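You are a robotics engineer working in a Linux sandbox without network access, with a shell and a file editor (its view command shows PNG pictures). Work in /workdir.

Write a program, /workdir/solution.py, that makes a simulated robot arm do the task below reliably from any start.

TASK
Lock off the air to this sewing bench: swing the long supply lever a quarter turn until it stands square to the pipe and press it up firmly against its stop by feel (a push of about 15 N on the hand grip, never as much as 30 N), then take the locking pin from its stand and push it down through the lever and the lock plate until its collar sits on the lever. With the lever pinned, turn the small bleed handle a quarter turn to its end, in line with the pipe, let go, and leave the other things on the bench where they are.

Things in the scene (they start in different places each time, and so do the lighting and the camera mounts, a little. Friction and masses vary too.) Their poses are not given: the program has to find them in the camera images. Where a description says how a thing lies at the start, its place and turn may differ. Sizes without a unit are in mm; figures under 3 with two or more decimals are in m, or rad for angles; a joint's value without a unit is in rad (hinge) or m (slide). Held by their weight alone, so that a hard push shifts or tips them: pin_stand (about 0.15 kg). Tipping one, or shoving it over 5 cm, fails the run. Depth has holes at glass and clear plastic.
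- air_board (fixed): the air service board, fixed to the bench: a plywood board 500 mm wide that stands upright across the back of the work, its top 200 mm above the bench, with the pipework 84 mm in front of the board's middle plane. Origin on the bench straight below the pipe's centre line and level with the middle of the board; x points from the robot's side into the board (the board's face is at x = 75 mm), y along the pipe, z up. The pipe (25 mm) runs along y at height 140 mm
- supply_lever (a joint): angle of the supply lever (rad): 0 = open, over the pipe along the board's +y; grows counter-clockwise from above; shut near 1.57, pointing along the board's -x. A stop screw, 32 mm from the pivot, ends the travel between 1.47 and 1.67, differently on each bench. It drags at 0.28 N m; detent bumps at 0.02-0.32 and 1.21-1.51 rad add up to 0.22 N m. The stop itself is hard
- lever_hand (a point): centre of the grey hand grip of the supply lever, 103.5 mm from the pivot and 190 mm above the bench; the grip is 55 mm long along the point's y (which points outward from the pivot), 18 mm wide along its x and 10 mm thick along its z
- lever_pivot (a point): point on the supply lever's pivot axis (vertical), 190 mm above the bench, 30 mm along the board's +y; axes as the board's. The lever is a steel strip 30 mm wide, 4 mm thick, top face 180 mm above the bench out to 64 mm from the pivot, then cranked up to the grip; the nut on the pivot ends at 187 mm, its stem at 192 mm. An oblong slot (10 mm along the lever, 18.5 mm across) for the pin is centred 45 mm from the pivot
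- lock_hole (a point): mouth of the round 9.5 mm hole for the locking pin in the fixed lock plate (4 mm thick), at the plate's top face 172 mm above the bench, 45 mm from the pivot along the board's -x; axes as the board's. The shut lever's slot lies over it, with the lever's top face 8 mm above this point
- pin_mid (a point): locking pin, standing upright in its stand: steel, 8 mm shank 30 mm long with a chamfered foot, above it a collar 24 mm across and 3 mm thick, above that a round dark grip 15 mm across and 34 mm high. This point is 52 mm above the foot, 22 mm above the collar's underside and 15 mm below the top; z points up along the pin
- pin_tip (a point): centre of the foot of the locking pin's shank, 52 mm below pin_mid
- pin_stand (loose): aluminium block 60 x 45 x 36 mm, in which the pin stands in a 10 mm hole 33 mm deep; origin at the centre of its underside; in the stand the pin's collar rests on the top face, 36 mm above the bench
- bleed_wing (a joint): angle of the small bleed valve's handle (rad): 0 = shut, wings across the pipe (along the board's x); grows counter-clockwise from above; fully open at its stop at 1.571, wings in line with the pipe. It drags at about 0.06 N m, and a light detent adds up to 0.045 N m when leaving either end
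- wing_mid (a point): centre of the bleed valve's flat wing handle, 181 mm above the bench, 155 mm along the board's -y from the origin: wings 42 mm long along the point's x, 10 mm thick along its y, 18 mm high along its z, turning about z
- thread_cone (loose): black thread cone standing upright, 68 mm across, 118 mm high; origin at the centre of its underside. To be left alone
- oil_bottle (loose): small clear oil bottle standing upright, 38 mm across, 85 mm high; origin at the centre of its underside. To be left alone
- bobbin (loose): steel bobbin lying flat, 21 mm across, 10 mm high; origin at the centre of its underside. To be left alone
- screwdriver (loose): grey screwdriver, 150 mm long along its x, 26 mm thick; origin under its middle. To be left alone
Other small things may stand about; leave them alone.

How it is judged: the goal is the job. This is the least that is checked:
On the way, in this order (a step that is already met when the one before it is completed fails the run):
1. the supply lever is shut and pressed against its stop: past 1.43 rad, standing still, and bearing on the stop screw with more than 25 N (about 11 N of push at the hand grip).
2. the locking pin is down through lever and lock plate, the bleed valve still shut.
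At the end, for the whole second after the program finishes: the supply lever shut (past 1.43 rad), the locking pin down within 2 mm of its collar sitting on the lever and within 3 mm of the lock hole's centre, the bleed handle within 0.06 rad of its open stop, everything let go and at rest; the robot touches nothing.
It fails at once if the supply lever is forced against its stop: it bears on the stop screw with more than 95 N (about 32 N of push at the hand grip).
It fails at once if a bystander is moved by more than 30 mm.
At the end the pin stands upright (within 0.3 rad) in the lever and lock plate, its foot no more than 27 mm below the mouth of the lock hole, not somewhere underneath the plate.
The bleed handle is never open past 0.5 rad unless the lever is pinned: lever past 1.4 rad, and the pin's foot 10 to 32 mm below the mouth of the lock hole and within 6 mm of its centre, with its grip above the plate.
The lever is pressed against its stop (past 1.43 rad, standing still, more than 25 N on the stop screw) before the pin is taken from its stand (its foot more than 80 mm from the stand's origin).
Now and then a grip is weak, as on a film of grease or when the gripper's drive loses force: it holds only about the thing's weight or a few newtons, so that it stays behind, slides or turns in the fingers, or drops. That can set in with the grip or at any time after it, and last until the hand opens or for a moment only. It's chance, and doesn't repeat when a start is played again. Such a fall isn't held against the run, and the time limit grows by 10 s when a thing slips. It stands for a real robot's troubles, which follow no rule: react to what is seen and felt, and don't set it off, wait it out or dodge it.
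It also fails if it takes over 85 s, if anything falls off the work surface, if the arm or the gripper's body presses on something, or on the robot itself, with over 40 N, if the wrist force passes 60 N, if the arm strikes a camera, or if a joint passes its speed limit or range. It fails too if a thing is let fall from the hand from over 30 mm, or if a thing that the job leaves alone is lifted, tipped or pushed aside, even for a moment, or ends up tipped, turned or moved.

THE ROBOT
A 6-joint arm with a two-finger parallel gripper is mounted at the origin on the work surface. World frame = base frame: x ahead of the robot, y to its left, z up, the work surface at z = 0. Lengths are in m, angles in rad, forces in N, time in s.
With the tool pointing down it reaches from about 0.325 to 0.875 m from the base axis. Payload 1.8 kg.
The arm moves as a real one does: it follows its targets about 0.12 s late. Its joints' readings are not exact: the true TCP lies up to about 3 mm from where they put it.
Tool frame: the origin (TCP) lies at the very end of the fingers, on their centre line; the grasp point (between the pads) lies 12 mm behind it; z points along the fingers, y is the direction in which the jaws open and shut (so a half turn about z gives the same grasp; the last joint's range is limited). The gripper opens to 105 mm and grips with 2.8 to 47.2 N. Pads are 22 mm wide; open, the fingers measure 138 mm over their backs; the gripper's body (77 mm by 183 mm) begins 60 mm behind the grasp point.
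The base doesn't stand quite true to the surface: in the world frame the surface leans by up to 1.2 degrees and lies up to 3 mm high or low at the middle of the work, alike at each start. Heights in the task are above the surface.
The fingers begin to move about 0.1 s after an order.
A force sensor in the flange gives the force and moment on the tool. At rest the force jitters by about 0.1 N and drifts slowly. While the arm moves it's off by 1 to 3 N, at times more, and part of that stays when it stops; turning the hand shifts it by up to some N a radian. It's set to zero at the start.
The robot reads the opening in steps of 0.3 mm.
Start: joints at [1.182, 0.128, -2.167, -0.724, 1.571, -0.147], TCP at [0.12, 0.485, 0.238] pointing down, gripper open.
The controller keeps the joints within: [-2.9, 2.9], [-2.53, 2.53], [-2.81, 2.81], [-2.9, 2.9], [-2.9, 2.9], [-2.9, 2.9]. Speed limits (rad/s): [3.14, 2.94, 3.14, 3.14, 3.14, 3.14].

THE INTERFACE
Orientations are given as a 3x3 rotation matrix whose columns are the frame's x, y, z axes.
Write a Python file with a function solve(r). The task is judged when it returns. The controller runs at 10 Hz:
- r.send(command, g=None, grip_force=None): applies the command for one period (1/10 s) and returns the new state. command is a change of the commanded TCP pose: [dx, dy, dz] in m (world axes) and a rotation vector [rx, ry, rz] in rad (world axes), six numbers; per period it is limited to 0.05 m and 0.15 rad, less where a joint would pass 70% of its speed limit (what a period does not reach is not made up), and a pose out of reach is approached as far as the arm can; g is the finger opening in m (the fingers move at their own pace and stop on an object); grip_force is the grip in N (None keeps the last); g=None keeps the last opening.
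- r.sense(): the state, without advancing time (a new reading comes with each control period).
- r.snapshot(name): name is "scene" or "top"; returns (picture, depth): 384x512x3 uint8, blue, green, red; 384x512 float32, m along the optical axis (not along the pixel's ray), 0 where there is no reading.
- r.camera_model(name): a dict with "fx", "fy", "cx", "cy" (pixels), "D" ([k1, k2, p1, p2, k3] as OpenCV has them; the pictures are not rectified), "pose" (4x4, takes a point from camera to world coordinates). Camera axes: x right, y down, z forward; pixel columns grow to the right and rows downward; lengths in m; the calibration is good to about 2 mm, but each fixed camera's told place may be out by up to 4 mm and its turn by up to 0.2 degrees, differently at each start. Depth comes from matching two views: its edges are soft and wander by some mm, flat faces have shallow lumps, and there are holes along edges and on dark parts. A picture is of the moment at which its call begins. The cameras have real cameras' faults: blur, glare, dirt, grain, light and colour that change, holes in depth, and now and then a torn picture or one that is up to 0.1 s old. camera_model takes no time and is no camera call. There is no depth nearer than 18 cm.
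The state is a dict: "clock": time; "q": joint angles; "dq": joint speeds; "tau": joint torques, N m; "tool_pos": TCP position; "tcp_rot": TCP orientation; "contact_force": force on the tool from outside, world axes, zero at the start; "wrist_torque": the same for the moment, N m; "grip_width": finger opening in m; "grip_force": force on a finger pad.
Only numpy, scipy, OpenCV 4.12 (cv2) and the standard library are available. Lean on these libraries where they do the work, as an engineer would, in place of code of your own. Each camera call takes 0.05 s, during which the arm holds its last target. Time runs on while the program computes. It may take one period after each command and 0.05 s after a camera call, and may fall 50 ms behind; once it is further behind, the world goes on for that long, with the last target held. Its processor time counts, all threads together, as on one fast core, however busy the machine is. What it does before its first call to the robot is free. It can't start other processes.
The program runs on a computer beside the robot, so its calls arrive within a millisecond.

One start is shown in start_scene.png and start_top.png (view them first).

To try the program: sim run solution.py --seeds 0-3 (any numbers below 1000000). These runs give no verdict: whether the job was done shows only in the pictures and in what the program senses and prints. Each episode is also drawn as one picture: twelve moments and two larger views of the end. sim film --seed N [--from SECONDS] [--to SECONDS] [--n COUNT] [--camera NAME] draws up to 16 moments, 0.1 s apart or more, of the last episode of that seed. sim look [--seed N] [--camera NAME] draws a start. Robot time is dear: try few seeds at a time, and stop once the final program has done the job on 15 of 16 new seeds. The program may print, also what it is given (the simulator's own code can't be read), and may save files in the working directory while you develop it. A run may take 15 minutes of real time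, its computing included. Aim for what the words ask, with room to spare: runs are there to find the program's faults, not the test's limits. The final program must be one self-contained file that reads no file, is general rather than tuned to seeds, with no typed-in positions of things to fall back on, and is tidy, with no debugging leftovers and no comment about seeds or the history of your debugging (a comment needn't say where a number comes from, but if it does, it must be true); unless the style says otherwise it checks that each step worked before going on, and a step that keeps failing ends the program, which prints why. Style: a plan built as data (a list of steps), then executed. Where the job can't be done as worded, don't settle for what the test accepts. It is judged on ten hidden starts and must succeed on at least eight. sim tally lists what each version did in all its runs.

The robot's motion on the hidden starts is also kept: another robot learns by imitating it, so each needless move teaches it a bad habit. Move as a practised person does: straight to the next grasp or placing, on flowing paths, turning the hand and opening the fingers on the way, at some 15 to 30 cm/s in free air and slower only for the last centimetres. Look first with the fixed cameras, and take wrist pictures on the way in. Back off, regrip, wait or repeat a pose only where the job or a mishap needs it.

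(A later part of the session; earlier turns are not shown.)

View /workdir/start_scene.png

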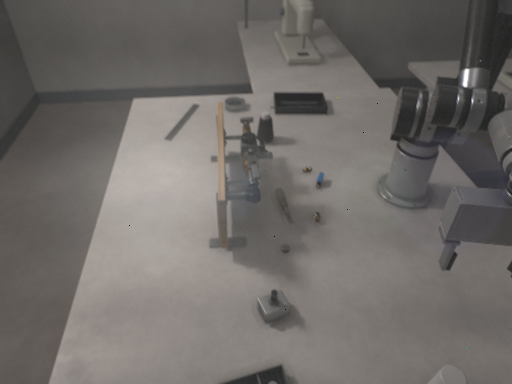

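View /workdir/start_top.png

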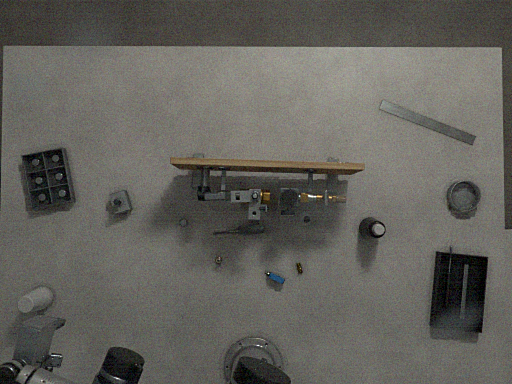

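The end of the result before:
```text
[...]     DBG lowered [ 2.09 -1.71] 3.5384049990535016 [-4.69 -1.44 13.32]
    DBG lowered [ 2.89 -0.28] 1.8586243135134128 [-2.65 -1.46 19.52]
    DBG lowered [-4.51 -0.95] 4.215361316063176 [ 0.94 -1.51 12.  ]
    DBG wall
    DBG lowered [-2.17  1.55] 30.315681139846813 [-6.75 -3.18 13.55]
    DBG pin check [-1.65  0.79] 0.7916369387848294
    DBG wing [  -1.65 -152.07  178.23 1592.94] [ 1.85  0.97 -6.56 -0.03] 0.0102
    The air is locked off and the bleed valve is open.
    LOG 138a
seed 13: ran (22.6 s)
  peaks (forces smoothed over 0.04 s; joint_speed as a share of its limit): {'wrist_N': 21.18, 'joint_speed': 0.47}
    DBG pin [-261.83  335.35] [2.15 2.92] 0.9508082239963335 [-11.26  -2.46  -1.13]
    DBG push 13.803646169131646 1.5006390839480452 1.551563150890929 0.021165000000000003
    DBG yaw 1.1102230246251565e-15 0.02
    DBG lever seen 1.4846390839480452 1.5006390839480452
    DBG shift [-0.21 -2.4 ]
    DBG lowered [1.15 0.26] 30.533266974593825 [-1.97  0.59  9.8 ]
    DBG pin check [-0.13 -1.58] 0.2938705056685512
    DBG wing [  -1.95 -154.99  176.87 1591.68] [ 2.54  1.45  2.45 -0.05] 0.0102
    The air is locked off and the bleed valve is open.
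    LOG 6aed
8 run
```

```bash
cd /workdir; python3 show.py 0d1b lower nudge | cut -c1-150 | head -75; echo; python3 show.py 0b4b lower nudge | head -70
```

```bash
cd /workdir; python3 show.py 74ef lower nudge | head -60; echo; python3 show.py bc8d lower nudge; python3 show.py 6fa5 turn_wing
```

```text
14.05 in/lower_pin cmd  -45.6   32.8  227.5  0.000 pos  -43.9   33.0  231.5 -0.000 F  -0.5  -1.8  -0.7 T -0.03  0.01 -0.02 w 14.3 30
14.15 in/lower_pin cmd  -45.9   32.7  225.9  0.000 pos  -44.5   33.1  229.8 -0.000 F  -0.5  -1.9  -0.9 T -0.02  0.01 -0.02 w 14.3 30
14.25 in/lower_pin cmd  -46.1   32.6  224.3  0.000 pos  -45.1   33.1  228.2 -0.000 F   0.0  -1.8  -1.2 T -0.03  0.02 -0.02 w 14.3 30
14.35 in/lower_pin cmd  -46.1   32.5  222.7  0.000 pos  -45.5   33.1  226.2 -0.000 F   0.6  -2.5  -1.3 T -0.03  0.01 -0.02 w 14.3 30
14.45 in/lower_pin cmd  -46.0   32.4  221.1  0.000 pos  -45.7   33.1  224.2 -0.000 F  -0.0  -2.4  -1.4 T -0.03  0.00 -0.02 w 14.3 30
14.55 in/lower_pin cmd  -45.8   32.3  219.5  0.000 pos  -45.7   33.2  222.4 -0.000 F  -0.6  -2.1  -1.2 T -0.03  0.02 -0.02 w 14.3 30
14.65 in/lower_pin cmd  -45.6   32.2  217.9  0.000 pos  -45.6   33.2  220.6 -0.000 F  -1.0  -2.5  -1.2 T -0.03  0.09 -0.02 w 14.3 30
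14.75 in/lower_pin cmd  -45.5   32.1  216.3  0.000 pos  -45.3   33.2  219.2 -0.000 F  -2.2  -1.4   2.9 T -0.01  0.35 -0.01 w 14.3 30
14.85 in/lower_pin cmd  -45.5   32.1  215.4  0.000 pos  -44.3   33.2  218.9 -0.000 F  -4.9  -2.4   9.0 T  0.01  0.97 -0.02 w 14.3 30
14.95 in/lower_pin cmd  -45.7   32.1  215.2  0.000 pos  -43.9   33.2  218.7 -0.000 F  -5.8  -1.9  11.5 T  0.03  1.26 -0.02 w 14.3 30
15.05 in/lower_pin cmd  -46.0   32.1  215.2  0.000 pos  -43.9   33.1  218.6 -0.000 F  -6.3  -2.6  12.0 T  0.02  1.27 -0.02 w 14.3 30
15.15 in/lower_pin cmd  -46.4   32.1  215.2  0.000 pos  -43.9   33.1  218.5 -0.000 F  -5.8  -2.1  13.3 T  0.01  1.24 -0.02 w 14.3 30
15.25 in/lower_pin cmd  -46.7   32.1  215.2  0.000 pos  -44.0   33.1  218.4 -0.000 F  -5.8  -2.1  14.6 T -0.00  1.20 -0.02 w 14.3 30
15.35 in/lower_pin cmd  -46.9   32.1  215.2  0.000 pos  -44.1   33.1  218.4 -0.000 F  -5.6  -2.3  15.1 T -0.01  1.17 -0.02 w 14.3 30
15.45 in/lower_pin cmd  -47.1   32.1  215.2  0.000 pos  -44.2   33.2  218.3 -0.000 F  -5.6  -2.4  15.9 T -0.01  1.15 -0.02 w 14.3 30
15.55 in/lower_pin cmd  -47.2   32.1  215.2  0.000 pos  -44.2   33.2  218.3 -0.000 F  -5.2  -2.4  16.1 T -0.02  1.12 -0.02 w 14.3 30
15.65 in/lower_pin cmd  -47.3   32.1  215.2  0.000 pos  -44.3   33.2  218.2 -0.000 F  -4.8  -2.3  16.7 T -0.01  1.10 -0.02 w 14.3 30
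15.75 in/lower_pin cmd  -47.3   32.1  215.3  0.000 pos  -44.3   33.2  218.2 -0.000 F  -4.8  -2.4  16.8 T -0.01  1.09 -0.02 w 14.3 30
15.85 in/lower_pin cmd  -47.3   32.1  215.4  0.000 pos  -44.3   33.2  218.2 -0.000 F  -4.9  -2.3  16.9 T -0.02  1.09 -0.02 w 14.3 30
15.95 in/lower_pin cmd  -47.3   32.1  215.4  0.000 pos  -44.3   33.2  218.2 -0.000 F  -4.9  -2.3  16.8 T -0.02  1.09 -0.02 w 14.3 30
16.05 in/lower_pin cmd  -47.3   32.1  215.5  0.000 pos  -44.3   33.2  218.2 -0.000 F  -4.7  -2.5  16.6 T -0.02  1.09 -0.02 w 14.3 30
18.15 in/lower_pin cmd  -48.6   31.7  219.6  0.000 pos  -48.4   33.3  222.0  0.001 F   0.8  -2.2  -1.0 T -0.03  0.00 -0.01 w 14.3 30
18.25 in/lower_pin cmd  -48.6   31.3  218.0  0.000 pos  -48.9   33.3  221.5  0.002 F   1.1  -2.3  -1.2 T -0.03 -0.01 -0.02 w 14.3 30
18.35 in/lower_pin cmd  -48.5   31.0  216.4  0.000 pos  -50.0   33.4  220.4  0.002 F   1.1  -2.2  -1.1 T -0.03 -0.02 -0.02 w 14.3 30
18.45 in/lower_pin cmd  -48.1   30.6  214.8  0.000 pos  -48.9   33.3  220.8  0.003 F   0.8  -2.6  -1.2 T -0.04  0.01 -0.03 w 14.3 30
18.55 in/lower_pin cmd  -48.0   30.2  213.2  0.000 pos  -48.4   33.3  218.6  0.004 F   1.1  -2.2  -1.4 T -0.04  0.00 -0.01 w 14.3 30
18.65 in/lower_pin cmd  -48.1   29.9  211.6  0.000 pos  -48.3   32.4  215.3  0.003 F   0.5  -1.7  -1.4 T -0.03  0.01 -0.01 w 14.3 30
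18.75 in/lower_pin cmd  -48.2   29.8  210.0  0.000 pos  -48.2   31.3  212.9  0.001 F  -0.0  -2.0  -1.4 T -0.03  0.00 -0.02 w 14.3 30
18.85 in/lower_pin cmd  -48.3   30.0  208.4  0.000 pos  -48.0   30.7  211.3  0.001 F  -0.3  -1.3   2.2 T  0.11  0.13 -0.01 w 14.3 30
18.95 in/lower_pin cmd  -48.5   30.4  206.8  0.000 pos  -47.0   30.6  211.1  0.000 F  -2.1  -1.0   8.0 T  0.17  0.55 -0.02 w 14.3 30
19.05 in/lower_pin cmd  -48.5   30.4  206.5  0.000 pos  -46.4   30.6  210.8  0.000 F  -3.8  -0.8  12.5 T  0.23  0.91 -0.03 w 14.3 30
19.15 in/lower_pin cmd  -48.5   30.4  206.5  0.000 pos  -46.1   30.6  210.7  0.000 F  -4.2  -0.8  13.2 T  0.27  1.00 -0.02 w 14.3 30
19.25 in/lower_pin cmd  -48.5   30.4  206.5  0.000 pos  -46.1   30.6  210.7  0.000 F  -4.1  -0.9  13.4 T  0.27  0.99 -0.02 w 14.3 30
19.35 in/lower_pin cmd  -48.5   30.4  206.5  0.000 pos  -46.1   30.6  210.7  0.000 F  -4.5  -0.8  13.4 T  0.27  0.99 -0.02 w 14.3 30
19.45 in/lower_pin cmd  -48.5   30.4  206.5  0.000 pos  -46.1   30.6  210.7  0.000 F  -4.3  -1.0  13.4 T  0.26  1.00 -0.03 w 14.3 30
19.55 in/lower_pin cmd  -48.5   30.4  206.5  0.000 pos  -46.1   30.6  210.7  0.000 F  -4.2  -0.9  13.2 T  0.27  1.00 -0.03 w 14.3 30
19.65 in/lower_pin cmd  -48.5   30.4  206.5  0.000 pos  -46.1   30.6  210.7  0.000 F  -4.1  -0.9  13.5 T  0.27  1.00 -0.02 w 14.3 30
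19.75 in/lower_pin cmd  -48.5   30.4  206.5  0.000 pos  -46.1   30.6  210.7  0.000 F  -4.3  -0.6  13.4 T  0.27  0.99 -0.03 w 14.3 30
19.85 in/lower_pin cmd  -48.5   30.4  206.5  0.000 pos  -46.1   30.6  210.7  0.000 F  -4.2  -1.1  13.3 T  0.27  1.00 -0.02 w 14.3 30
19.95 in/lower_pin cmd  -48.5   30.4  206.5  0.000 pos  -46.1   30.6  210.7  0.000 F  -4.2  -0.8  13.4 T  0.27  1.00 -0.02 w 14.3 30
20.05 in/lower_pin cmd  -48.5   30.4  206.5  0.000 pos  -46.1   30.6  210.7  0.000 F  -4.2  -0.9  13.4 T  0.27  1.00 -0.02 w 14.3 30
20.15 in/lower_pin cmd  -48.5   30.4  206.5  0.000 pos  -46.1   30.6  210.7  0.000 F  -4.5  -0.9  13.3 T  0.27  1.00 -0.02 w 14.3 30
20.25 in/lower_pin cmd  -48.5   30.4  206.5  0.000 pos  -46.1   30.6  210.7  0.000 F  -4.2  -0.8  13.2 T  0.27  0.99 -0.02 w 14.3 30
22.35 in/lower_pin cmd  -46.1   29.1  213.7  0.000 pos  -46.3   30.6  210.5  0.001 F  -2.8  -0.7  14.5 T  0.32  0.64 -0.03 w 14.3 30
22.45 in/lower_pin cmd  -46.1   29.1  213.7  0.000 pos  -46.3   30.6  210.5  0.002 F  -3.0  -0.8  14.5 T  0.31  0.65 -0.03 w 14.3 30
22.55 in/lower_pin cmd  -46.1   29.1  213.7  0.000 pos  -46.3   30.6  210.5  0.002 F  -2.4  -0.9  14.3 T  0.32  0.65 -0.03 w 14.3 30
22.65 in/lower_pin cmd  -46.1   29.1  213.7  0.000 pos  -46.3   30.6  210.5  0.002 F  -2.6  -1.0  14.7 T  0.31  0.65 -0.02 w 14.3 30
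22.75 in/lower_pin cmd  -46.1   29.1  213.7  0.000 pos  -46.3   30.6  210.5  0.001 F  -2.7  -0.6  14.4 T  0.31  0.64 -0.02 w 14.3 30
22.85 in/lower_pin cmd  -46.1   29.1  213.7  0.000 pos  -46.3   30.6  210.5  0.002 F  -2.6  -0.5  14.6 T  0.31  0.65 -0.03 w 14.3 30
22.95 in/lower_pin cmd  -46.1   29.1  213.7  0.000 pos  -46.3   30.6  210.5  0.002 F  -2.6  -0.6  14.6 T  0.32  0.64 -0.03 w 14.3 30
23.05 in/lower_pin cmd  -46.1   29.1  213.7  0.000 pos  -46.3   30.6  210.5  0.001 F  -2.7  -0.8  14.3 T  0.32  0.65 -0.02 w 14.3 30
23.15 in/lower_pin cmd  -46.1   29.1  213.7  0.000 pos  -46.3   30.6  210.5  0.002 F  -2.6  -0.6  14.2 T  0.31  0.64 -0.02 w 14.3 30
23.25 in/lower_pin cmd  -46.1   29.1  213.7  0.000 pos  -46.3   30.6  210.5  0.002 F  -2.8  -0.6  14.3 T  0.32  0.64 -0.03 w 14.3 30
23.35 in/lower_pin cmd  -46.1   29.1  213.7  0.000 pos  -46.3   30.6  210.5  0.001 F  -2.7  -0.6  14.3 T  0.31  0.64 -0.03 w 14.3 30
25.45 in/lower_pin cmd  -46.4   35.1  213.5  0.000 pos  -46.3   30.6  210.5 -0.005 F  -2.6  -0.6  14.2 T  0.30  0.65 -0.02 w 14.3 30
25.55 in/lower_pin cmd  -46.4   35.1  213.5  0.000 pos  -46.3   30.6  210.5 -0.005 F  -2.8  -0.6  14.3 T  0.30  0.64 -0.02 w 14.3 30
25.65 in/lower_pin cmd  -46.4   35.1  213.5  0.000 pos  -46.3   30.6  210.5 -0.005 F  -2.7  -0.6  14.3 T  0.30  0.64 -0.02 w 14.3 30
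25.75 in/lower_pin cmd  -46.4   35.1  213.5  0.000 pos  -46.3   30.6  210.5 -0.005 F  -2.6  -0.5  14.1 T  0.30  0.63 -0.02 w 14.3 30
25.85 in/lower_pin cmd  -46.4   35.1  213.5  0.000 pos  -46.3   30.6  210.5 -0.005 F  -2.8  -0.7  14.3 T  0.30  0.64 -0.03 w 14.3 30
25.95 in/lower_pin cmd  -46.4   35.1  213.5  0.000 pos  -46.3   30.6  210.5 -0.005 F  -2.7  -0.3  14.1 T  0.30  0.64 -0.02 w 14.3 30
26.05 in/lower_pin cmd  -46.4   35.1  213.5  0.000 pos  -46.3   30.6  210.5 -0.005 F  -2.7  -0.7  14.3 T  0.30  0.64 -0.03 w 14.3 30
26.15 in/lower_pin cmd  -46.4   35.1  213.5  0.000 pos  -46.3   30.6  210.5 -0.005 F  -2.6  -0.4  14.2 T  0.30  0.64 -0.02 w 14.3 30
26.25 in/lower_pin cmd  -46.4   35.1  213.5  0.000 pos  -46.3   30.6  210.5 -0.005 F  -2.7  -0.5  14.2 T  0.30  0.63 -0.02 w 14.3 30
26.35 in/lower_pin cmd  -46.4   35.1  213.5  0.000 pos  -46.3   30.6  210.5 -0.005 F  -2.8  -0.4  14.1 T  0.30  0.64 -0.03 w 14.3 30
26.45 in/lower_pin cmd  -46.4   35.1  213.5  0.000 pos  -46.3   30.6  210.5 -0.005 F  -2.7  -0.4  14.2 T  0.30  0.64 -0.02 w 14.3 30
28.55 in/lower_pin cmd  -46.4   32.1  213.5  0.000 pos  -46.3   30.6  210.5 -0.004 F  -2.8  -0.7  14.3 T  0.30  0.64 -0.02 w 14.3 30
28.65 in/lower_pin cmd  -46.4   32.1  213.5  0.000 pos  -46.3   30.6  210.5 -0.004 F  -2.9  -0.9  13.9 T  0.31  0.64 -0.02 w 14.3 30
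28.75 in/lower_pin cmd  -46.4   32.1  213.5  0.000 pos  -46.3   30.6  210.5 -0.004 F  -2.5  -0.8  14.2 T  0.30  0.64 -0.03 w 14.3 30
28.85 in/lower_pin cmd  -46.4   32.1  213.5  0.000 pos  -46.3   30.6  210.5 -0.004 F  -2.7  -1.0  14.4 T  0.30  0.64 -0.02 w 14.3 30
28.95 in/lower_pin cmd  -46.4   32.1  213.5  0.000 pos  -46.3   30.6  210.5 -0.004 F  -2.6  -1.1  14.4 T  0.30  0.63 -0.03 w 14.3 30
29.05 in/lower_pin cmd  -46.4   32.1  213.5  0.000 pos  -46.3   30.6  210.5 -0.004 F  -2.9  -0.6  14.0 T  0.30  0.64 -0.02 w 14.3 30
29.15 in/lower_pin cmd  -46.4   32.1  213.5  0.000 pos  -46.3   30.6  210.5 -0.004 F  -2.7  -0.9  14.1 T  0.30  0.64 -0.02 w 14.3 30
29.25 in/lower_pin cmd  -46.4   32.1  213.5  0.000 pos  -46.3   30.6  210.5 -0.004 F  -2.7  -0.5  14.2 T  0.30  0.64 -0.02 w 14.3 30
29.35 in/lower_pin cmd  -46.4   32.1  213.5  0.000 pos  -46.3   30.6  210.5 -0.004 F  -2.6  -0.7  14.1 T  0.30  0.63 -0.02 w 14.3 30
29.45 in/lower_pin cmd  -46.4   32.1  213.5  0.000 pos  -46.3   30.6  210.5 -0.004 F  -2.6  -0.7  14.1 T  0.30  0.64 -0.02 w 14.3 30

14.65 in/lower_pin cmd  -45.8   28.7  227.2  0.000 pos  -44.4   29.0  231.2 -0.001 F   1.8   2.8  -0.7 T -0.06  0.04 -0.01 w 14.3 30
14.75 in/lower_pin cmd  -46.0   28.7  225.6  0.000 pos  -44.9   29.1  229.5 -0.001 F   1.5   2.8  -0.3 T -0.06  0.04 -0.01 w 14.3 30
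14.85 in/lower_pin cmd  -46.2   28.6  224.0  0.000 pos  -45.3   29.1  227.8 -0.000 F   2.3   2.6  -0.9 T -0.05  0.05  0.00 w 14.3 30
14.95 in/lower_pin cmd  -46.2   28.5  222.4  0.000 pos  -45.7   29.1  225.8 -0.000 F   1.9   2.7  -0.7 T -0.06  0.05 -0.01 w 14.3 30
15.05 in/lower_pin cmd  -46.0   28.4  220.8  0.000 pos  -45.8   29.1  223.9 -0.000 F   2.1   2.6  -0.9 T -0.04  0.03 -0.00 w 14.3 30
15.15 in/lower_pin cmd  -45.9   28.3  219.2  0.000 pos  -45.8   29.1  222.1 -0.000 F   2.7   2.3  -0.7 T -0.05  0.05  0.01 w 14.3 30
15.25 in/lower_pin cmd  -45.7   28.2  217.6  0.000 pos  -45.7   29.1  220.4 -0.000 F   1.6   2.7  -0.6 T -0.05  0.04 -0.00 w 14.3 30
15.35 in/lower_pin cmd  -45.6   28.1  216.0  0.000 pos  -45.6   29.1  218.8 -0.000 F   1.4   2.2  -0.3 T -0.06  0.18  0.00 w 14.3 30
15.45 in/lower_pin cmd  -45.5   28.0  214.4  0.000 pos  -45.4   29.1  217.3 -0.000 F  -0.2   2.2   4.8 T -0.05  0.49  0.01 w 14.3 30
15.55 in/lower_pin cmd  -45.5   28.0  213.7  0.000 pos  -44.4   29.1  217.0 -0.000 F  -2.9   2.0  10.9 T -0.02  1.18  0.01 w 14.3 30
15.65 in/lower_pin cmd  -45.7   28.0  213.7  0.000 pos  -44.0   29.1  216.8 -0.000 F  -4.0   2.1  13.2 T -0.01  1.46  0.01 w 14.3 30
15.75 in/lower_pin cmd  -46.0   28.0  213.7  0.000 pos  -44.0   29.1  216.8 -0.000 F  -4.3   1.9  13.7 T -0.03  1.43  0.01 w 14.3 30
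15.85 in/lower_pin cmd  -46.4   28.0  213.7  0.000 pos  -44.1   29.1  216.7 -0.000 F  -3.9   2.0  14.2 T -0.03  1.39  0.01 w 14.3 30
15.95 in/lower_pin cmd  -46.7   28.0  213.7  0.000 pos  -44.2   29.1  216.6 -0.000 F  -3.9   1.8  15.2 T -0.03  1.34  0.01 w 14.3 30
16.05 in/lower_pin cmd  -46.9   28.0  213.7  0.000 pos  -44.3   29.1  216.6 -0.000 F  -3.8   1.5  16.2 T -0.04  1.30  0.01 w 14.3 30
16.15 in/lower_pin cmd  -47.1   28.0  213.7  0.000 pos  -44.4   29.1  216.5 -0.000 F  -3.5   1.5  17.0 T -0.04  1.25  0.01 w 14.3 30
16.25 in/lower_pin cmd  -47.2   28.0  213.8  0.000 pos  -44.4   29.1  216.4 -0.000 F  -3.5   1.6  17.2 T -0.04  1.22  0.01 w 14.3 30
16.35 in/lower_pin cmd  -47.3   28.0  213.9  0.000 pos  -44.5   29.1  216.4 -0.000 F  -3.2   1.4  17.4 T -0.04  1.20  0.01 w 14.3 30
16.45 in/lower_pin cmd  -47.3   28.0  214.0  0.000 pos  -44.5   29.1  216.4 -0.000 F  -3.5   1.8  17.4 T -0.05  1.18  0.01 w 14.3 30
16.55 in/lower_pin cmd  -47.4   28.0  214.2  0.000 pos  -44.5   29.1  216.4 -0.000 F  -3.2   1.8  17.4 T -0.05  1.18  0.01 w 14.3 30
16.65 in/lower_pin cmd  -47.5   28.0  214.3  0.000 pos  -44.5   29.1  216.4 -0.000 F  -3.4   1.9  17.4 T -0.04  1.17  0.01 w 14.3 30
16.75 in/lower_pin cmd  -47.6   28.0  214.4  0.000 pos  -44.5   29.1  216.4 -0.000 F  -3.2   1.5  17.4 T -0.04  1.18  0.01 w 14.3 30
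18.85 in/lower_pin cmd  -48.7   25.4  217.8  0.000 pos  -48.3   26.1  220.3  0.000 F   1.7   2.0  -1.2 T -0.03  0.03  0.00 w 14.3 30
18.95 in/lower_pin cmd  -48.8   25.2  216.2  0.000 pos  -49.5   25.9  219.2 -0.000 F   1.6   1.7  -0.7 T -0.03  0.03 -0.01 w 14.3 30
19.05 in/lower_pin cmd  -48.5   25.1  214.6  0.000 pos  -49.9   25.8  218.8 -0.000 F   1.7   2.2  -0.3 T -0.05  0.07  0.01 w 14.3 30
19.15 in/lower_pin cmd  -48.1   25.0  213.0  0.000 pos  -48.8   25.6  218.3 -0.000 F   1.7   2.1  -0.9 T -0.04  0.04  0.01 w 14.3 30
19.25 in/lower_pin cmd  -48.1   25.0  211.4  0.000 pos  -48.4   25.6  215.6 -0.000 F   1.9   1.8  -0.3 T -0.04  0.05  0.00 w 14.3 30
19.35 in/lower_pin cmd  -48.1   25.0  209.8  0.000 pos  -48.3   25.5  212.8 -0.000 F   1.4   2.4  -0.3 T -0.06  0.05 -0.01 w 14.3 30
19.45 in/lower_pin cmd  -48.2   25.0  208.2  0.000 pos  -47.7   25.5  211.4 -0.000 F   1.1   2.0   5.9 T -0.04  0.33  0.01 w 14.3 30
19.55 in/lower_pin cmd  -48.2   25.0  207.6  0.000 pos  -46.7   25.5  211.2 -0.000 F  -0.4   1.5  10.5 T -0.02  0.56  0.03 w 14.3 30
19.65 in/lower_pin cmd  -48.2   25.0  207.6  0.000 pos  -46.2   25.5  211.1 -0.000 F  -1.1   1.9  11.9 T -0.03  0.62 -0.00 w 14.3 30
19.75 in/lower_pin cmd  -48.2   25.0  207.6  0.000 pos  -46.1   25.5  211.1 -0.000 F  -1.1   1.8  11.7 T -0.03  0.67  0.00 w 14.3 30
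19.85 in/lower_pin cmd  -48.2   25.0  207.6  0.000 pos  -46.1   25.4  211.1 -0.000 F  -1.1   1.7  12.0 T -0.03  0.66  0.01 w 14.3 30
19.95 in/lower_pin cmd  -48.2   25.0  207.6  0.000 pos  -46.1   25.4  211.1 -0.000 F  -0.9   1.9  11.9 T -0.03  0.66  0.00 w 14.3 30
20.05 in/lower_pin cmd  -48.2   25.0  207.6  0.000 pos  -46.1   25.4  211.1 -0.000 F  -1.3   1.4  11.7 T -0.02  0.67  0.01 w 14.3 30
20.15 in/lower_pin cmd  -48.2   25.0  207.6  0.000 pos  -46.1   25.4  211.1 -0.000 F  -1.2   1.8  11.8 T -0.03  0.66  0.01 w 14.3 30
20.25 in/lower_pin cmd  -48.2   25.0  207.6  0.000 pos  -46.1   25.4  211.1 -0.000 F  -1.2   1.7  12.0 T -0.03  0.67  0.00 w 14.3 30
20.35 in/lower_pin cmd  -48.2   25.0  207.6  0.000 pos  -46.1   25.5  211.1 -0.000 F  -1.1   1.9  11.7 T -0.03  0.66  0.00 w 14.3 30
20.45 in/lower_pin cmd  -48.2   25.0  207.6  0.000 pos  -46.1   25.4  211.1 -0.000 F  -1.0   1.9  11.9 T -0.03  0.67  0.00 w 14.3 30
20.55 in/lower_pin cmd  -48.2   25.0  207.6  0.000 pos  -46.1   25.5  211.1 -0.000 F  -0.9   2.1  11.8 T -0.03  0.66  0.01 w 14.3 30
22.65 in/lower_pin cmd  -45.9   22.7  214.1  0.000 pos  -46.5   23.8  211.2  0.001 F   1.4   4.9  14.4 T  0.71  0.14  0.03 w 14.3 30
22.75 in/lower_pin cmd  -45.9   22.7  214.1  0.000 pos  -46.5   23.8  211.3  0.001 F   1.2   5.0  14.2 T  0.71  0.15  0.03 w 14.3 30
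22.85 in/lower_pin cmd  -45.9   22.7  214.1  0.000 pos  -46.5   23.8  211.3  0.001 F   1.5   4.9  14.5 T  0.71  0.15  0.02 w 14.3 30
22.95 in/lower_pin cmd  -45.9   22.7  214.1  0.000 pos  -46.5   23.8  211.3  0.001 F   1.4   5.0  14.7 T  0.71  0.14  0.03 w 14.3 30
23.05 in/lower_pin cmd  -45.9   22.7  214.1  0.000 pos  -46.5   23.8  211.3  0.001 F   1.3   5.0  14.4 T  0.71  0.14  0.02 w 14.3 30
23.15 in/lower_pin cmd  -45.9   22.7  214.1  0.000 pos  -46.5   23.8  211.2  0.001 F   1.1   4.9  14.3 T  0.71  0.14  0.02 w 14.3 30
23.25 in/lower_pin cmd  -45.9   22.7  214.1  0.000 pos  -46.5   23.8  211.3  0.001 F   1.3   4.8  14.5 T  0.71  0.14  0.02 w 14.3 30
23.35 in/lower_pin cmd  -45.9   22.7  214.1  0.000 pos  -46.5   23.8  211.3  0.001 F   1.1   4.9  14.3 T  0.71  0.15  0.03 w 14.3 30
23.45 in/lower_pin cmd  -45.9   22.7  214.1  0.000 pos  -46.5   23.8  211.3  0.001 F   1.2   4.9  14.5 T  0.71  0.14  0.02 w 14.3 30
23.55 in/lower_pin cmd  -45.9   22.7  214.1  0.000 pos  -46.5   23.8  211.3  0.001 F   1.4   4.9  14.3 T  0.71  0.14  0.02 w 14.3 30
23.65 in/lower_pin cmd  -45.9   22.7  214.1  0.000 pos  -46.5   23.8  211.3  0.001 F   1.3   5.0  14.4 T  0.71  0.15  0.02 w 14.3 30
25.75 in/lower_pin cmd  -46.6   25.7  214.1  0.000 pos  -46.8   23.7  211.4 -0.001 F   2.0   3.3   9.0 T  0.36 -0.02  0.02 w 14.3 30
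25.85 in/lower_pin cmd  -46.6   25.7  213.9  0.000 pos  -46.8   23.7  211.4 -0.001 F   2.4   3.4   9.0 T  0.36 -0.02  0.02 w 14.3 30
25.95 in/lower_pin cmd  -46.6   25.7  213.8  0.000 pos  -46.8   23.7  211.4 -0.001 F   1.8   3.6   8.9 T  0.36 -0.01  0.02 w 14.3 30
26.05 in/lower_pin cmd  -46.6   25.7  213.6  0.000 pos  -46.8   23.7  211.4 -0.001 F   2.0   3.4   8.7 T  0.36 -0.02  0.02 w 14.3 30
26.15 in/lower_pin cmd  -46.6   25.7  213.4  0.000 pos  -46.8   23.7  211.4 -0.001 F   2.1   3.3   8.9 T  0.36 -0.02  0.02 w 14.3 30
26.25 in/lower_pin cmd  -46.6   25.7  213.2  0.000 pos  -46.8   23.7  211.4 -0.001 F   2.2   3.2   8.8 T  0.36 -0.01  0.02 w 14.3 30
26.35 in/lower_pin cmd  -46.6   25.7  213.1  0.000 pos  -46.8   23.7  211.4 -0.001 F   2.0   3.4   8.9 T  0.36 -0.02  0.02 w 14.3 30
26.45 in/lower_pin cmd  -46.6   25.7  212.9  0.000 pos  -46.8   23.7  211.4 -0.001 F   1.8   3.4   8.9 T  0.36 -0.01  0.02 w 14.3 30
26.55 in/lower_pin cmd  -46.6   25.7  212.7  0.000 pos  -46.8   23.7  211.4 -0.001 F   2.1   3.5   8.9 T  0.36 -0.01  0.01 w 14.3 30
26.65 in/lower_pin cmd  -46.6   25.7  212.5  0.000 pos  -46.8   23.7  211.4 -0.001 F   2.1   3.4   9.0 T  0.36 -0.01  0.02 w 14.3 30
26.75 in/lower_pin cmd  -46.6   25.7  212.4  0.000 pos  -46.8   23.7  211.4 -0.001 F   1.8   3.7   8.8 T  0.36 -0.02  0.02 w 14.3 30
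28.85 in/lower_pin cmd  -47.1   28.6  214.3  0.000 pos  -46.8   23.7  211.4 -0.007 F   2.3   3.6   8.9 T  0.37 -0.01  0.01 w 14.3 30
28.95 in/lower_pin cmd  -47.1   28.6  214.1  0.000 pos  -46.8   23.7  211.4 -0.007 F   2.1   3.6   8.7 T  0.37 -0.01  0.01 w 14.3 30
29.05 in/lower_pin cmd  -47.1   28.6  213.9  0.000 pos  -46.8   23.7  211.4 -0.007 F   2.2   3.8   8.9 T  0.37 -0.01  0.02 w 14.3 30
29.15 in/lower_pin cmd  -47.1   28.6  213.7  0.000 pos  -46.8   23.7  211.4 -0.007 F   2.2   3.7   9.2 T  0.37 -0.01  0.01 w 14.3 30
29.25 in/lower_pin cmd  -47.1   28.6  213.6  0.000 pos  -46.8   23.7  211.4 -0.007 F   2.1   3.9   9.0 T  0.37 -0.01  0.02 w 14.3 30
29.35 in/lower_pin cmd  -47.1   28.6  213.4  0.000 pos  -46.8   23.7  211.4 -0.007 F   2.3   3.9   9.1 T  0.37 -0.01  0.02 w 14.3 30
29.45 in/lower_pin cmd  -47.1   28.6  213.3  0.000 pos  -46.8   23.7  211.4 -0.007 F   2.1   3.7   9.1 T  0.37 -0.01  0.02 w 14.3 30
29.55 in/lower_pin cmd  -47.1   28.6  213.1  0.000 pos  -46.8   23.7  211.4 -0.007 F   2.0   3.9   9.0 T  0.36 -0.01  0.01 w 14.3 30
```

```text
13.95 in/lower_pin cmd  -45.9   29.5  227.0  0.000 pos  -44.4   29.7  231.4 -0.000 F  -3.6  -2.6  -0.8 T  0.01 -0.01  0.08 w 14.3 30
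14.05 in/lower_pin cmd  -46.2   29.5  225.4  0.000 pos  -44.9   29.8  229.3 -0.000 F  -3.4  -2.5  -1.2 T  0.01 -0.02  0.08 w 14.3 30
14.15 in/lower_pin cmd  -46.3   29.4  223.8  0.000 pos  -45.4   29.9  227.6 -0.000 F  -3.5  -2.4  -0.6 T  0.01 -0.01  0.07 w 14.3 30
14.25 in/lower_pin cmd  -46.3   29.3  222.2  0.000 pos  -45.7   29.9  225.7 -0.000 F  -3.6  -2.1  -1.2 T  0.00 -0.02  0.08 w 14.3 30
14.35 in/lower_pin cmd  -46.2   29.2  220.6  0.000 pos  -45.9   29.9  223.7 -0.000 F  -2.9  -2.3  -1.9 T  0.00 -0.03  0.08 w 14.3 30
14.45 in/lower_pin cmd  -46.1   29.1  219.0  0.000 pos  -45.9   29.9  221.9 -0.000 F  -3.2  -3.3  -0.9 T  0.02 -0.02  0.09 w 14.3 30
14.55 in/lower_pin cmd  -45.9   29.0  217.4  0.000 pos  -45.8   29.9  220.2 -0.000 F  -3.0  -2.5  -0.6 T  0.02 -0.01  0.07 w 14.3 30
14.65 in/lower_pin cmd  -45.8   28.8  215.8  0.000 pos  -45.7   29.9  218.6 -0.000 F  -3.4  -3.0  -0.9 T  0.01 -0.02  0.09 w 14.3 30
14.75 in/lower_pin cmd  -45.7   28.7  214.2  0.000 pos  -45.2   29.9  217.4 -0.000 F  -5.3  -2.9   4.9 T  0.01  0.32  0.08 w 14.3 30
14.85 in/lower_pin cmd  -45.7   28.7  213.7  0.000 pos  -44.3   29.9  217.0 -0.000 F  -8.4  -2.3  11.7 T  0.01  1.00  0.08 w 14.3 30
14.95 in/lower_pin cmd  -46.0   28.7  213.7  0.000 pos  -43.9   29.9  216.8 -0.000 F  -9.3  -2.3  13.8 T  0.02  1.26  0.08 w 14.3 30
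15.05 in/lower_pin cmd  -46.4   28.7  213.7  0.000 pos  -44.0   29.9  216.8 -0.000 F  -9.3  -2.1  14.5 T  0.02  1.22  0.08 w 14.3 30
15.15 in/lower_pin cmd  -46.8   28.7  213.7  0.000 pos  -44.1   30.0  216.7 -0.000 F  -8.8  -2.0  15.4 T  0.02  1.17  0.08 w 14.3 30
15.25 in/lower_pin cmd  -47.0   28.7  213.7  0.000 pos  -44.2   29.9  216.6 -0.000 F  -8.7  -2.1  16.1 T  0.02  1.12  0.08 w 14.3 30
15.35 in/lower_pin cmd  -47.2   28.7  213.8  0.000 pos  -44.3   29.9  216.5 -0.000 F  -8.7  -2.0  16.6 T  0.02  1.07  0.08 w 14.3 30
15.45 in/lower_pin cmd  -47.4   28.7  213.9  0.000 pos  -44.3   29.9  216.5 -0.000 F  -8.3  -1.8  17.1 T  0.01  1.04  0.08 w 14.3 30
15.55 in/lower_pin cmd  -47.4   28.7  214.1  0.000 pos  -44.4   29.9  216.5 -0.000 F  -8.4  -2.1  17.4 T  0.02  1.01  0.08 w 14.3 30
15.65 in/lower_pin cmd  -47.5   28.7  214.3  0.000 pos  -44.4   29.9  216.4 -0.000 F  -8.6  -2.3  17.5 T  0.02  1.01  0.07 w 14.3 30
15.75 in/lower_pin cmd  -47.7   28.7  214.6  0.000 pos  -44.4   29.9  216.4 -0.000 F  -8.2  -2.3  17.2 T  0.02  1.00  0.08 w 14.3 30
15.85 in/lower_pin cmd  -47.7   28.7  214.8  0.000 pos  -44.4   30.0  216.4 -0.000 F  -8.4  -2.3  17.4 T  0.01  1.01  0.07 w 14.3 30
15.95 in/lower_pin cmd  -47.8   28.7  215.0  0.000 pos  -44.4   29.9  216.4 -0.000 F  -8.4  -2.1  17.1 T  0.02  1.01  0.07 w 14.3 30
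16.05 in/lower_pin cmd  -47.9   28.7  215.2  0.000 pos  -44.4   29.9  216.4 -0.000 F  -8.5  -2.3  17.3 T  0.02  1.01  0.08 w 14.3 30
17.75 in/lower_pin cmd  -48.8   33.6  217.8  0.000 pos  -48.2   33.9  219.9  0.000 F  -3.3  -2.5  -0.5 T  0.02 -0.02  0.08 w 14.3 30
17.85 in/lower_pin cmd  -48.9   33.5  216.2  0.000 pos  -49.2   33.9  218.9  0.000 F  -3.4  -2.5  -1.0 T  0.02 -0.02  0.09 w 14.3 30
17.95 in/lower_pin cmd  -48.7   33.4  214.6  0.000 pos  -49.7   33.9  218.5  0.000 F  -3.1  -2.3  -1.0 T  0.01 -0.09  0.09 w 14.3 30
18.05 in/lower_pin cmd  -48.3   33.3  213.0  0.000 pos  -48.8   33.9  218.3  0.000 F  -3.4  -2.7  -0.2 T  0.02 -0.01  0.08 w 14.3 30
18.15 in/lower_pin cmd  -48.3   33.3  211.4  0.000 pos  -48.5   34.0  215.8  0.000 F  -4.2  -2.4  -0.6 T  0.01 -0.02  0.08 w 14.3 30
18.25 in/lower_pin cmd  -48.3   33.2  209.8  0.000 pos  -48.4   34.0  213.0  0.000 F  -3.6  -2.4  -0.9 T  0.01 -0.03  0.08 w 14.3 30
18.35 in/lower_pin cmd  -48.3   33.1  208.2  0.000 pos  -47.9   34.0  211.4  0.000 F  -4.7  -2.4   4.4 T  0.01  0.19  0.08 w 14.3 30
18.45 in/lower_pin cmd  -48.3   33.1  207.6  0.000 pos  -46.8   34.0  211.1  0.000 F  -5.6  -2.8   9.0 T  0.00  0.34  0.08 w 14.3 30
18.55 in/lower_pin cmd  -48.3   33.1  207.6  0.000 pos  -46.3   34.0  211.0  0.000 F  -5.3  -2.3  10.4 T -0.02  0.36  0.08 w 14.3 30
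18.65 in/lower_pin cmd  -48.3   33.1  207.6  0.000 pos  -46.1   34.0  211.0  0.000 F  -5.3  -2.2  10.1 T -0.02  0.36  0.07 w 14.3 30
18.75 in/lower_pin cmd  -48.3   33.1  207.6  0.000 pos  -46.1   34.0  211.0  0.000 F  -5.0  -2.1  10.2 T -0.01  0.36  0.08 w 14.3 30
18.85 in/lower_pin cmd  -48.3   33.1  207.6  0.000 pos  -46.1   34.0  211.0  0.000 F  -5.2  -2.4  10.3 T -0.01  0.36  0.08 w 14.3 30
18.95 in/lower_pin cmd  -48.3   33.1  207.6  0.000 pos  -46.1   34.0  211.0  0.000 F  -5.1  -2.3  10.4 T -0.01  0.35  0.08 w 14.3 30
19.05 in/lower_pin cmd  -48.3   33.1  207.6  0.000 pos  -46.1   34.0  211.0  0.000 F  -5.6  -2.2  10.5 T -0.01  0.36  0.08 w 14.3 30
19.15 in/lower_pin cmd  -48.3   33.1  207.6  0.000 pos  -46.1   34.0  211.0  0.000 F  -5.2  -2.1  10.4 T -0.01  0.36  0.08 w 14.3 30
19.25 in/lower_pin cmd  -48.3   33.1  207.6  0.000 pos  -46.1   34.0  211.0  0.000 F  -5.3  -2.7  10.0 T -0.01  0.35  0.07 w 14.3 30
19.35 in/lower_pin cmd  -48.3   33.1  207.6  0.000 pos  -46.1   34.0  211.0  0.000 F  -5.4  -2.3  10.3 T -0.01  0.36  0.07 w 14.3 30
19.45 in/lower_pin cmd  -48.3   33.1  207.6  0.000 pos  -46.1   34.0  211.0  0.000 F  -5.2  -2.1  10.4 T -0.02  0.36  0.07 w 14.3 30
21.55 in/lower_pin cmd  -45.9   36.4  213.9  0.000 pos  -46.7   35.9  211.5 -0.001 F  -3.5  -4.3   8.3 T -0.34  0.03  0.08 w 14.3 30
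21.65 in/lower_pin cmd  -45.9   36.4  213.7  0.000 pos  -46.7   35.9  211.5 -0.001 F  -3.4  -4.6   8.1 T -0.33  0.03  0.08 w 14.3 30
21.75 in/lower_pin cmd  -45.9   36.4  213.6  0.000 pos  -46.7   35.9  211.4 -0.001 F  -3.3  -4.5   8.2 T -0.34  0.03  0.09 w 14.3 30
21.85 in/lower_pin cmd  -45.9   36.4  213.5  0.000 pos  -46.7   35.9  211.5 -0.001 F  -3.7  -4.4   8.1 T -0.34  0.03  0.08 w 14.3 30
21.95 in/lower_pin cmd  -45.9   36.4  213.3  0.000 pos  -46.7   35.9  211.4 -0.001 F  -3.5  -4.5   8.1 T -0.34  0.03  0.08 w 14.3 30
22.05 in/lower_pin cmd  -45.9   36.4  213.1  0.000 pos  -46.7   35.9  211.4 -0.001 F  -3.6  -4.3   8.2 T -0.34  0.04  0.08 w 14.3 30
22.15 in/lower_pin cmd  -45.9   36.4  213.0  0.000 pos  -46.7   35.9  211.4 -0.001 F  -3.7  -4.3   8.0 T -0.34  0.03  0.08 w 14.3 30
22.25 in/lower_pin cmd  -45.9   36.4  212.8  0.000 pos  -46.7   35.9  211.5 -0.001 F  -3.7  -4.3   8.2 T -0.33  0.03  0.09 w 14.3 30
22.35 in/lower_pin cmd  -45.9   36.4  212.7  0.000 pos  -46.7   35.9  211.5 -0.001 F  -3.4  -4.3   8.2 T -0.34  0.03  0.08 w 14.3 30
22.45 in/lower_pin cmd  -45.9   36.4  212.6  0.000 pos  -46.7   35.9  211.4 -0.001 F  -3.4  -4.2   8.3 T -0.33  0.03  0.08 w 14.3 30
22.55 in/lower_pin cmd  -45.9   36.4  212.4  0.000 pos  -46.7   35.9  211.5 -0.001 F  -3.8  -4.3   8.2 T -0.34  0.03  0.08 w 14.3 30
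24.65 in/lower_pin cmd  -46.9   33.5  214.1  0.000 pos  -47.2   35.9  211.5  0.001 F  -2.7  -3.6   6.5 T -0.19 -0.25  0.08 w 14.3 30
24.75 in/lower_pin cmd  -46.9   33.5  213.7  0.000 pos  -47.1   35.9  211.5  0.001 F  -2.6  -3.5   6.7 T -0.19 -0.24  0.08 w 14.3 30
24.85 in/lower_pin cmd  -46.9   33.5  213.4  0.000 pos  -47.2   35.9  211.5  0.001 F  -2.7  -3.1   6.5 T -0.19 -0.24  0.08 w 14.3 30
24.95 in/lower_pin cmd  -46.9   33.5  213.1  0.000 pos  -47.2   35.9  211.5  0.001 F  -2.5  -3.5   6.6 T -0.20 -0.25  0.08 w 14.3 30
25.05 in/lower_pin cmd  -46.9   33.5  212.7  0.000 pos  -47.2   35.9  211.5  0.001 F  -2.6  -3.8   6.4 T -0.19 -0.24  0.08 w 14.3 30
25.15 in/lower_pin cmd  -46.9   33.5  212.4  0.000 pos  -47.2   35.9  211.5  0.001 F  -2.6  -3.5   6.6 T -0.19 -0.25  0.08 w 14.3 30
25.25 in/lower_pin cmd  -46.9   33.5  212.0  0.000 pos  -47.2   35.9  211.5  0.001 F  -2.5  -4.0   6.8 T -0.19 -0.25  0.08 w 14.3 30
25.35 in/lower_pin cmd  -46.9   33.5  211.7  0.000 pos  -47.2   35.9  211.5  0.001 F  -2.7  -3.5   6.7 T -0.19 -0.25  0.08 w 14.3 30
25.45 in/lower_pin cmd  -46.9   33.5  211.4  0.000 pos  -47.2   35.9  211.5  0.001 F  -2.8  -3.4   6.6 T -0.19 -0.25  0.08 w 14.3 30

12.65 in/lower_pin cmd  -44.0   32.1  227.2 -0.500 pos  -43.3   33.2  230.3 -0.500 F   4.8  -3.7   0.0 T -0.19 -0.28 -0.17 w 14.3 30
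12.75 in/lower_pin cmd  -44.2   31.9  225.6 -0.500 pos  -43.4   33.0  229.1 -0.500 F   4.5  -3.0  -0.2 T -0.18 -0.26 -0.16 w 14.3 30
12.85 in/lower_pin cmd  -44.3   31.7  224.0 -0.500 pos  -43.7   32.6  227.5 -0.500 F   4.6  -3.0   0.1 T -0.17 -0.27 -0.17 w 14.3 30
12.95 in/lower_pin cmd  -44.3   31.6  222.4 -0.500 pos  -43.9   32.4  225.6 -0.500 F   4.9  -3.1  -0.5 T -0.18 -0.30 -0.19 w 14.3 30
13.05 in/lower_pin cmd  -44.3   31.6  220.8 -0.500 pos  -44.0   32.2  223.7 -0.500 F   4.8  -2.8  -0.7 T -0.19 -0.29 -0.18 w 14.3 30
13.15 in/lower_pin cmd  -44.2   31.7  219.2 -0.500 pos  -44.1   32.2  222.0 -0.500 F   4.3  -3.2  -1.1 T -0.24 -0.28 -0.17 w 14.3 30
13.25 in/lower_pin cmd  -44.1   31.7  217.6 -0.500 pos  -44.0   32.2  220.3 -0.500 F   4.8  -3.3  -0.8 T -0.23 -0.31 -0.19 w 14.3 30
13.35 in/lower_pin cmd  -44.1   31.8  216.0 -0.500 pos  -43.9   32.3  218.7 -0.500 F   5.2  -3.2  -0.8 T -0.23 -0.32 -0.19 w 14.3 30
13.45 in/lower_pin cmd  -44.0   31.8  214.4 -0.500 pos  -43.9   32.3  217.1 -0.500 F   5.0  -3.4  -0.9 T -0.25 -0.30 -0.18 w 14.3 30
13.55 in/lower_pin cmd  -44.0   31.8  212.8 -0.500 pos  -43.8   32.3  215.5 -0.500 F   4.5  -3.2  -0.9 T -0.23 -0.29 -0.18 w 14.3 30
13.65 in/lower_pin cmd  -44.0   31.9  211.2 -0.500 pos  -43.8   32.3  213.9 -0.500 F   4.9  -3.3  -0.7 T -0.20 -0.31 -0.19 w 14.3 30
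13.75 in/lower_pin cmd  -44.0   31.9  209.6 -0.500 pos  -43.7   32.4  212.4 -0.500 F   4.8  -4.0   1.9 T -0.30 -0.19 -0.18 w 14.3 30
13.85 in/lower_pin cmd  -44.0   31.9  208.0 -0.500 pos  -42.7   32.6  212.1 -0.500 F   3.7  -3.7   8.0 T -0.31  0.02 -0.19 w 14.3 30
13.95 in/lower_pin cmd  -44.0   31.9  207.7 -0.500 pos  -41.9   32.8  211.9 -0.500 F   0.9  -5.2  14.9 T -0.58  0.68 -0.17 w 14.3 30
14.05 in/lower_pin cmd  -44.0   31.9  207.7 -0.500 pos  -41.6   32.9  211.8 -0.500 F   0.1  -5.7  16.3 T -0.68  0.89 -0.17 w 14.3 30
14.15 in/lower_pin cmd  -44.1   31.9  207.8 -0.500 pos  -41.6   32.9  211.8 -0.500 F  -0.1  -5.8  16.3 T -0.65  0.88 -0.17 w 14.3 30
14.25 in/lower_pin cmd  -44.1   31.9  207.8 -0.500 pos  -41.6   32.8  211.8 -0.500 F   0.0  -5.8  16.4 T -0.65  0.88 -0.17 w 14.3 30
14.35 in/lower_pin cmd  -44.2   31.9  207.8 -0.500 pos  -41.6   32.9  211.8 -0.500 F  -0.0  -5.3  16.3 T -0.65  0.87 -0.17 w 14.3 30
14.45 in/lower_pin cmd  -44.2   31.9  207.9 -0.500 pos  -41.6   32.9  211.7 -0.500 F  -0.3  -5.5  16.6 T -0.63  0.86 -0.17 w 14.3 30
14.55 in/lower_pin cmd  -44.3   31.9  208.0 -0.500 pos  -41.6   32.9  211.7 -0.500 F  -0.0  -5.4  17.2 T -0.63  0.84 -0.17 w 14.3 30
14.65 in/lower_pin cmd  -44.4   31.9  208.1 -0.500 pos  -41.7   32.9  211.7 -0.500 F   0.4  -5.4  17.2 T -0.62  0.83 -0.17 w 14.3 30
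14.75 in/lower_pin cmd  -44.4   31.9  208.3 -0.500 pos  -41.7   32.8  211.7 -0.500 F  -0.1  -5.4  17.0 T -0.62  0.84 -0.17 w 14.3 30
14.85 in/lower_pin cmd  -44.4   31.9  208.4 -0.500 pos  -41.7   32.8  211.7 -0.500 F  -0.1  -5.2  16.9 T -0.61  0.84 -0.16 w 14.3 30
14.95 in/lower_pin cmd  -44.5   31.9  208.5 -0.500 pos  -41.7   32.8  211.7 -0.500 F   0.2  -5.5  16.8 T -0.60  0.84 -0.16 w 14.3 30
15.05 in/lower_pin cmd  -44.5   31.9  208.6 -0.500 pos  -41.7   32.8  211.7 -0.500 F  -0.1  -5.6  17.0 T -0.61  0.84 -0.16 w 14.3 30
17.15 in/lower_pin cmd  -41.2   27.9  213.1 -0.500 pos  -42.6   28.3  214.3 -0.500 F   4.8  -3.3  -0.3 T -0.19 -0.27 -0.16 w 14.3 30
17.25 in/lower_pin cmd  -40.9   27.8  211.5 -0.500 pos  -42.6   28.2  214.3 -0.500 F   4.8  -3.2   0.1 T -0.19 -0.29 -0.18 w 14.3 30
17.35 in/lower_pin cmd  -40.5   27.7  209.9 -0.500 pos  -42.3   28.2  214.5 -0.499 F   3.7  -3.1  -0.3 T -0.19 -0.11 -0.17 w 14.3 30
17.45 in/lower_pin cmd  -40.3   27.6  208.3 -0.500 pos  -41.2   28.5  213.7 -0.499 F  -0.3  -3.5   0.1 T -0.27  0.81 -0.16 w 14.3 30
17.55 in/lower_pin cmd  -40.9   27.6  206.7 -0.500 pos  -40.5   28.7  211.3 -0.499 F  -2.5  -3.8   0.8 T -0.29  1.30 -0.15 w 14.3 30
17.65 in/lower_pin cmd  -41.7   27.6  205.1 -0.500 pos  -39.6   28.9  210.1 -0.499 F  -3.1  -4.0  -0.6 T -0.40  1.34 -0.15 w 14.3 30
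17.75 in/lower_pin cmd  -42.5   27.6  203.5 -0.500 pos  -38.8   29.1  209.9 -0.499 F  -2.6  -3.9   0.1 T -0.45  1.43 -0.14 w 14.3 30
17.85 in/lower_pin cmd  -43.3   27.6  201.9 -0.500 pos  -39.2   29.0  208.8 -0.499 F  -2.0  -4.1   0.1 T -0.37  1.18 -0.15 w 14.3 30
17.95 in/lower_pin cmd  -44.1   27.6  200.3 -0.500 pos  -39.6   28.9  207.5 -0.499 F   0.1  -3.5   0.1 T -0.26  0.86 -0.16 w 14.3 30
18.05 in/lower_pin cmd  -44.6   27.6  197.3 -0.500 pos  -40.1   28.9  206.0 -0.499 F   1.6  -2.9   0.7 T -0.25  0.57 -0.18 w 14.3 30
18.15 in/lower_pin cmd  -44.8   27.6  194.3 -0.500 pos  -41.1   28.7  202.7 -0.499 F   4.2  -3.6   0.0 T -0.17 -0.20 -0.19 w 14.3 30
18.25 in/lower_pin cmd  -45.3   27.4  191.3 -0.500 pos  -42.4   28.4  198.1 -0.499 F   5.6  -2.3  -1.2 T -0.01 -0.44 -0.21 w 14.3 30
18.35 in/lower_pin cmd  -45.8   27.3  189.7 -0.500 pos  -43.1   28.4  194.6 -0.499 F   8.4   1.2   0.6 T  0.60 -1.07 -0.21 w 14.3 30
18.45 in/lower_pin cmd  -45.5   27.7  188.1 -0.500 pos  -43.4   28.4  192.6 -0.499 F   9.8   1.6   0.6 T  0.81 -1.37 -0.22 w 14.3 30
18.55 in/lower_pin cmd  -45.0   28.2  186.5 -0.500 pos  -43.2   28.4  191.2 -0.499 F   9.2   1.2   0.3 T  0.67 -1.15 -0.21 w 14.3 30
18.65 in/lower_pin cmd  -44.6   28.6  184.9 -0.500 pos  -42.1   28.6  190.6 -0.499 F   1.3  -2.6  15.5 T -0.04  0.28 -0.16 w 14.3 30
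18.60 turn_wing    cmd   -0.1 -149.7  177.0  0.000 pos    0.6 -149.7  178.5 -0.000 F  -1.1   7.4   0.4 T  0.00  0.01 -0.10 w 31.9 0
18.70 turn_wing    cmd   -0.1 -149.7  177.0  0.000 pos    0.4 -149.6  178.4 -0.000 F  -0.9   7.5  -0.0 T  0.00  0.01 -0.09 w 31.9 0
18.80 turn_wing    cmd   -0.1 -149.7  177.0  0.000 pos    0.3 -149.5  178.3 -0.000 F  -1.3   7.7   0.2 T  0.01  0.00 -0.09 w 20.1 0
18.90 turn_wing    cmd   -0.1 -149.7  177.0  0.000 pos    0.4 -148.9  178.2 -0.000 F  -1.7  11.1   1.8 T  0.55  0.11 -0.03 w 9.9 8
19.00 turn_wing    cmd   -0.1 -149.7  177.0  0.018 pos    0.5 -148.9  178.2  0.003 F  -1.9  11.4   3.1 T  0.79  0.08 -0.12 w 9.9 8
19.10 turn_wing    cmd   -0.1 -149.6  177.0  0.068 pos    0.4 -148.9  178.2  0.022 F  -2.7  11.3   3.6 T  0.85  0.09 -0.14 w 9.9 8
19.20 turn_wing    cmd   -0.1 -149.5  177.0  0.146 pos    0.4 -148.9  178.2  0.068 F  -3.2  12.1   3.4 T  0.95  0.15 -0.17 w 9.9 8
19.30 turn_wing    cmd   -0.1 -149.4  177.0  0.247 pos    0.5 -148.9  178.2  0.140 F  -3.5  12.7   5.7 T  1.20  0.39 -0.18 w 9.9 8
19.40 turn_wing    cmd   -0.1 -149.2  177.1  0.366 pos    0.5 -148.8  178.2  0.237 F  -4.0  14.0   7.7 T  1.52  0.55 -0.15 w 9.9 8
19.50 turn_wing    cmd   -0.1 -148.8  177.3  0.500 pos    0.5 -148.8  178.2  0.352 F  -4.1  14.7   5.1 T  1.71  0.51 -0.17 w 9.9 8
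19.60 turn_wing    cmd   -0.1 -148.3  177.4  0.643 pos    0.5 -148.7  178.2  0.481 F  -6.7  15.8   6.9 T  1.83  0.91 -0.16 w 9.9 8
19.70 turn_wing    cmd   -0.2 -147.7  177.5  0.790 pos    0.4 -148.7  178.1  0.620 F  -7.7  15.0  10.2 T  1.89  1.12 -0.15 w 9.9 8
19.80 turn_wing    cmd   -0.5 -147.0  177.8  0.937 pos    0.4 -148.6  178.1  0.765 F  -6.8  13.4  12.1 T  2.02  1.12 -0.13 w 9.9 8
19.90 turn_wing    cmd   -0.7 -146.4  178.2  1.080 pos    0.3 -148.5  178.0  0.910 F  -7.2  12.5  15.4 T  1.97  1.13 -0.11 w 9.9 8
20.00 turn_wing    cmd   -0.9 -145.8  178.7  1.214 pos    0.2 -148.5  178.0  1.051 F  -5.6  11.1  13.2 T  1.82  1.03 -0.10 w 9.9 8
20.10 turn_wing    cmd   -1.0 -145.3  179.1  1.333 pos    0.1 -148.5  177.9  1.184 F  -5.4   9.6  14.8 T  1.76  1.21 -0.07 w 9.9 8
20.20 turn_wing    cmd   -1.2 -144.8  179.5  1.434 pos   -0.0 -148.5  177.9  1.303 F  -0.9   5.9   8.4 T  1.22  0.30 -0.08 w 9.9 8
20.30 turn_wing    cmd   -1.2 -144.6  179.7  1.512 pos   -0.2 -148.4  178.0  1.405 F   6.8   2.1   2.0 T  0.62 -1.05 -0.05 w 9.9 8
20.40 turn_wing    cmd   -1.0 -144.6  179.7  1.562 pos   -0.2 -148.4  178.0  1.485 F   7.5   1.0   0.2 T  0.60 -1.11 -0.01 w 9.9 8
20.50 turn_wing    cmd   -0.8 -144.6  179.7  1.585 pos   -0.3 -148.4  178.0  1.539 F   6.8   2.4   0.1 T  0.58 -1.06 -0.03 w 9.9 8
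20.60 turn_wing    cmd   -0.6 -144.6  179.7  1.605 pos   -0.3 -148.4  178.0  1.570 F   7.5   2.3  -0.3 T  0.61 -0.97 -0.01 w 9.9 8
20.70 turn_wing    cmd   -0.4 -144.6  179.7  1.625 pos   -0.3 -148.4  178.0  1.593 F   7.0   1.9  -0.1 T  0.43 -0.87 -0.15 w 10.2 8
20.80 turn_wing    cmd   -0.2 -144.6  179.7  1.645 pos   -0.3 -148.5  178.0  1.613 F   6.9  -0.1  -0.2 T  0.11 -0.88 -0.17 w 10.5 8
20.90 turn_wing    cmd   -0.1 -144.6  179.7  1.665 pos   -0.4 -148.5  178.0  1.633 F  10.4  -2.6   1.7 T -0.42 -1.38 -0.18 w 11.0 8
21.00 turn_wing    cmd    0.3 -144.6  179.7  1.685 pos   -0.4 -148.6  178.0  1.653 F  10.0  -4.9   1.0 T -0.71 -1.44 -0.19 w 11.2 9
21.10 turn_wing    cmd    0.7 -144.7  179.7  1.705 pos   -0.4 -148.6  178.0  1.673 F  10.1  -6.0   0.3 T -1.01 -1.47 -0.21 w 11.7 9
21.20 turn_wing    cmd    1.1 -144.9  179.7  1.725 pos   -0.4 -148.7  178.0  1.693 F  11.0  -8.2  -0.5 T -1.31 -1.52 -0.22 w 12.0 9
21.30 turn_wing    cmd    1.5 -145.2  179.7  1.745 pos   -0.4 -148.8  178.0  1.713 F  12.1  -8.7  -0.9 T -1.45 -1.67 -0.22 w 12.5 9
21.40 turn_wing    cmd    2.0 -145.6  179.7  1.765 pos   -0.4 -148.9  178.0  1.733 F  12.1  -8.9  -1.2 T -1.48 -1.64 -0.23 w 12.8 10
21.50 turn_wing    cmd    2.5 -146.0  179.7  1.785 pos   -0.4 -149.0  178.0  1.753 F  10.5  -9.0  -2.2 T -1.45 -1.31 -0.25 w 13.3 10
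21.60 turn_wing    cmd    2.9 -146.4  179.7  1.805 pos   -0.3 -149.0  178.0  1.773 F   8.0  -7.8  -2.3 T -1.18 -0.95 -0.28 w 13.5 10
Exception ignored on flushing sys.stdout:
BrokenPipeError: [Errno 32] Broken pipe
```

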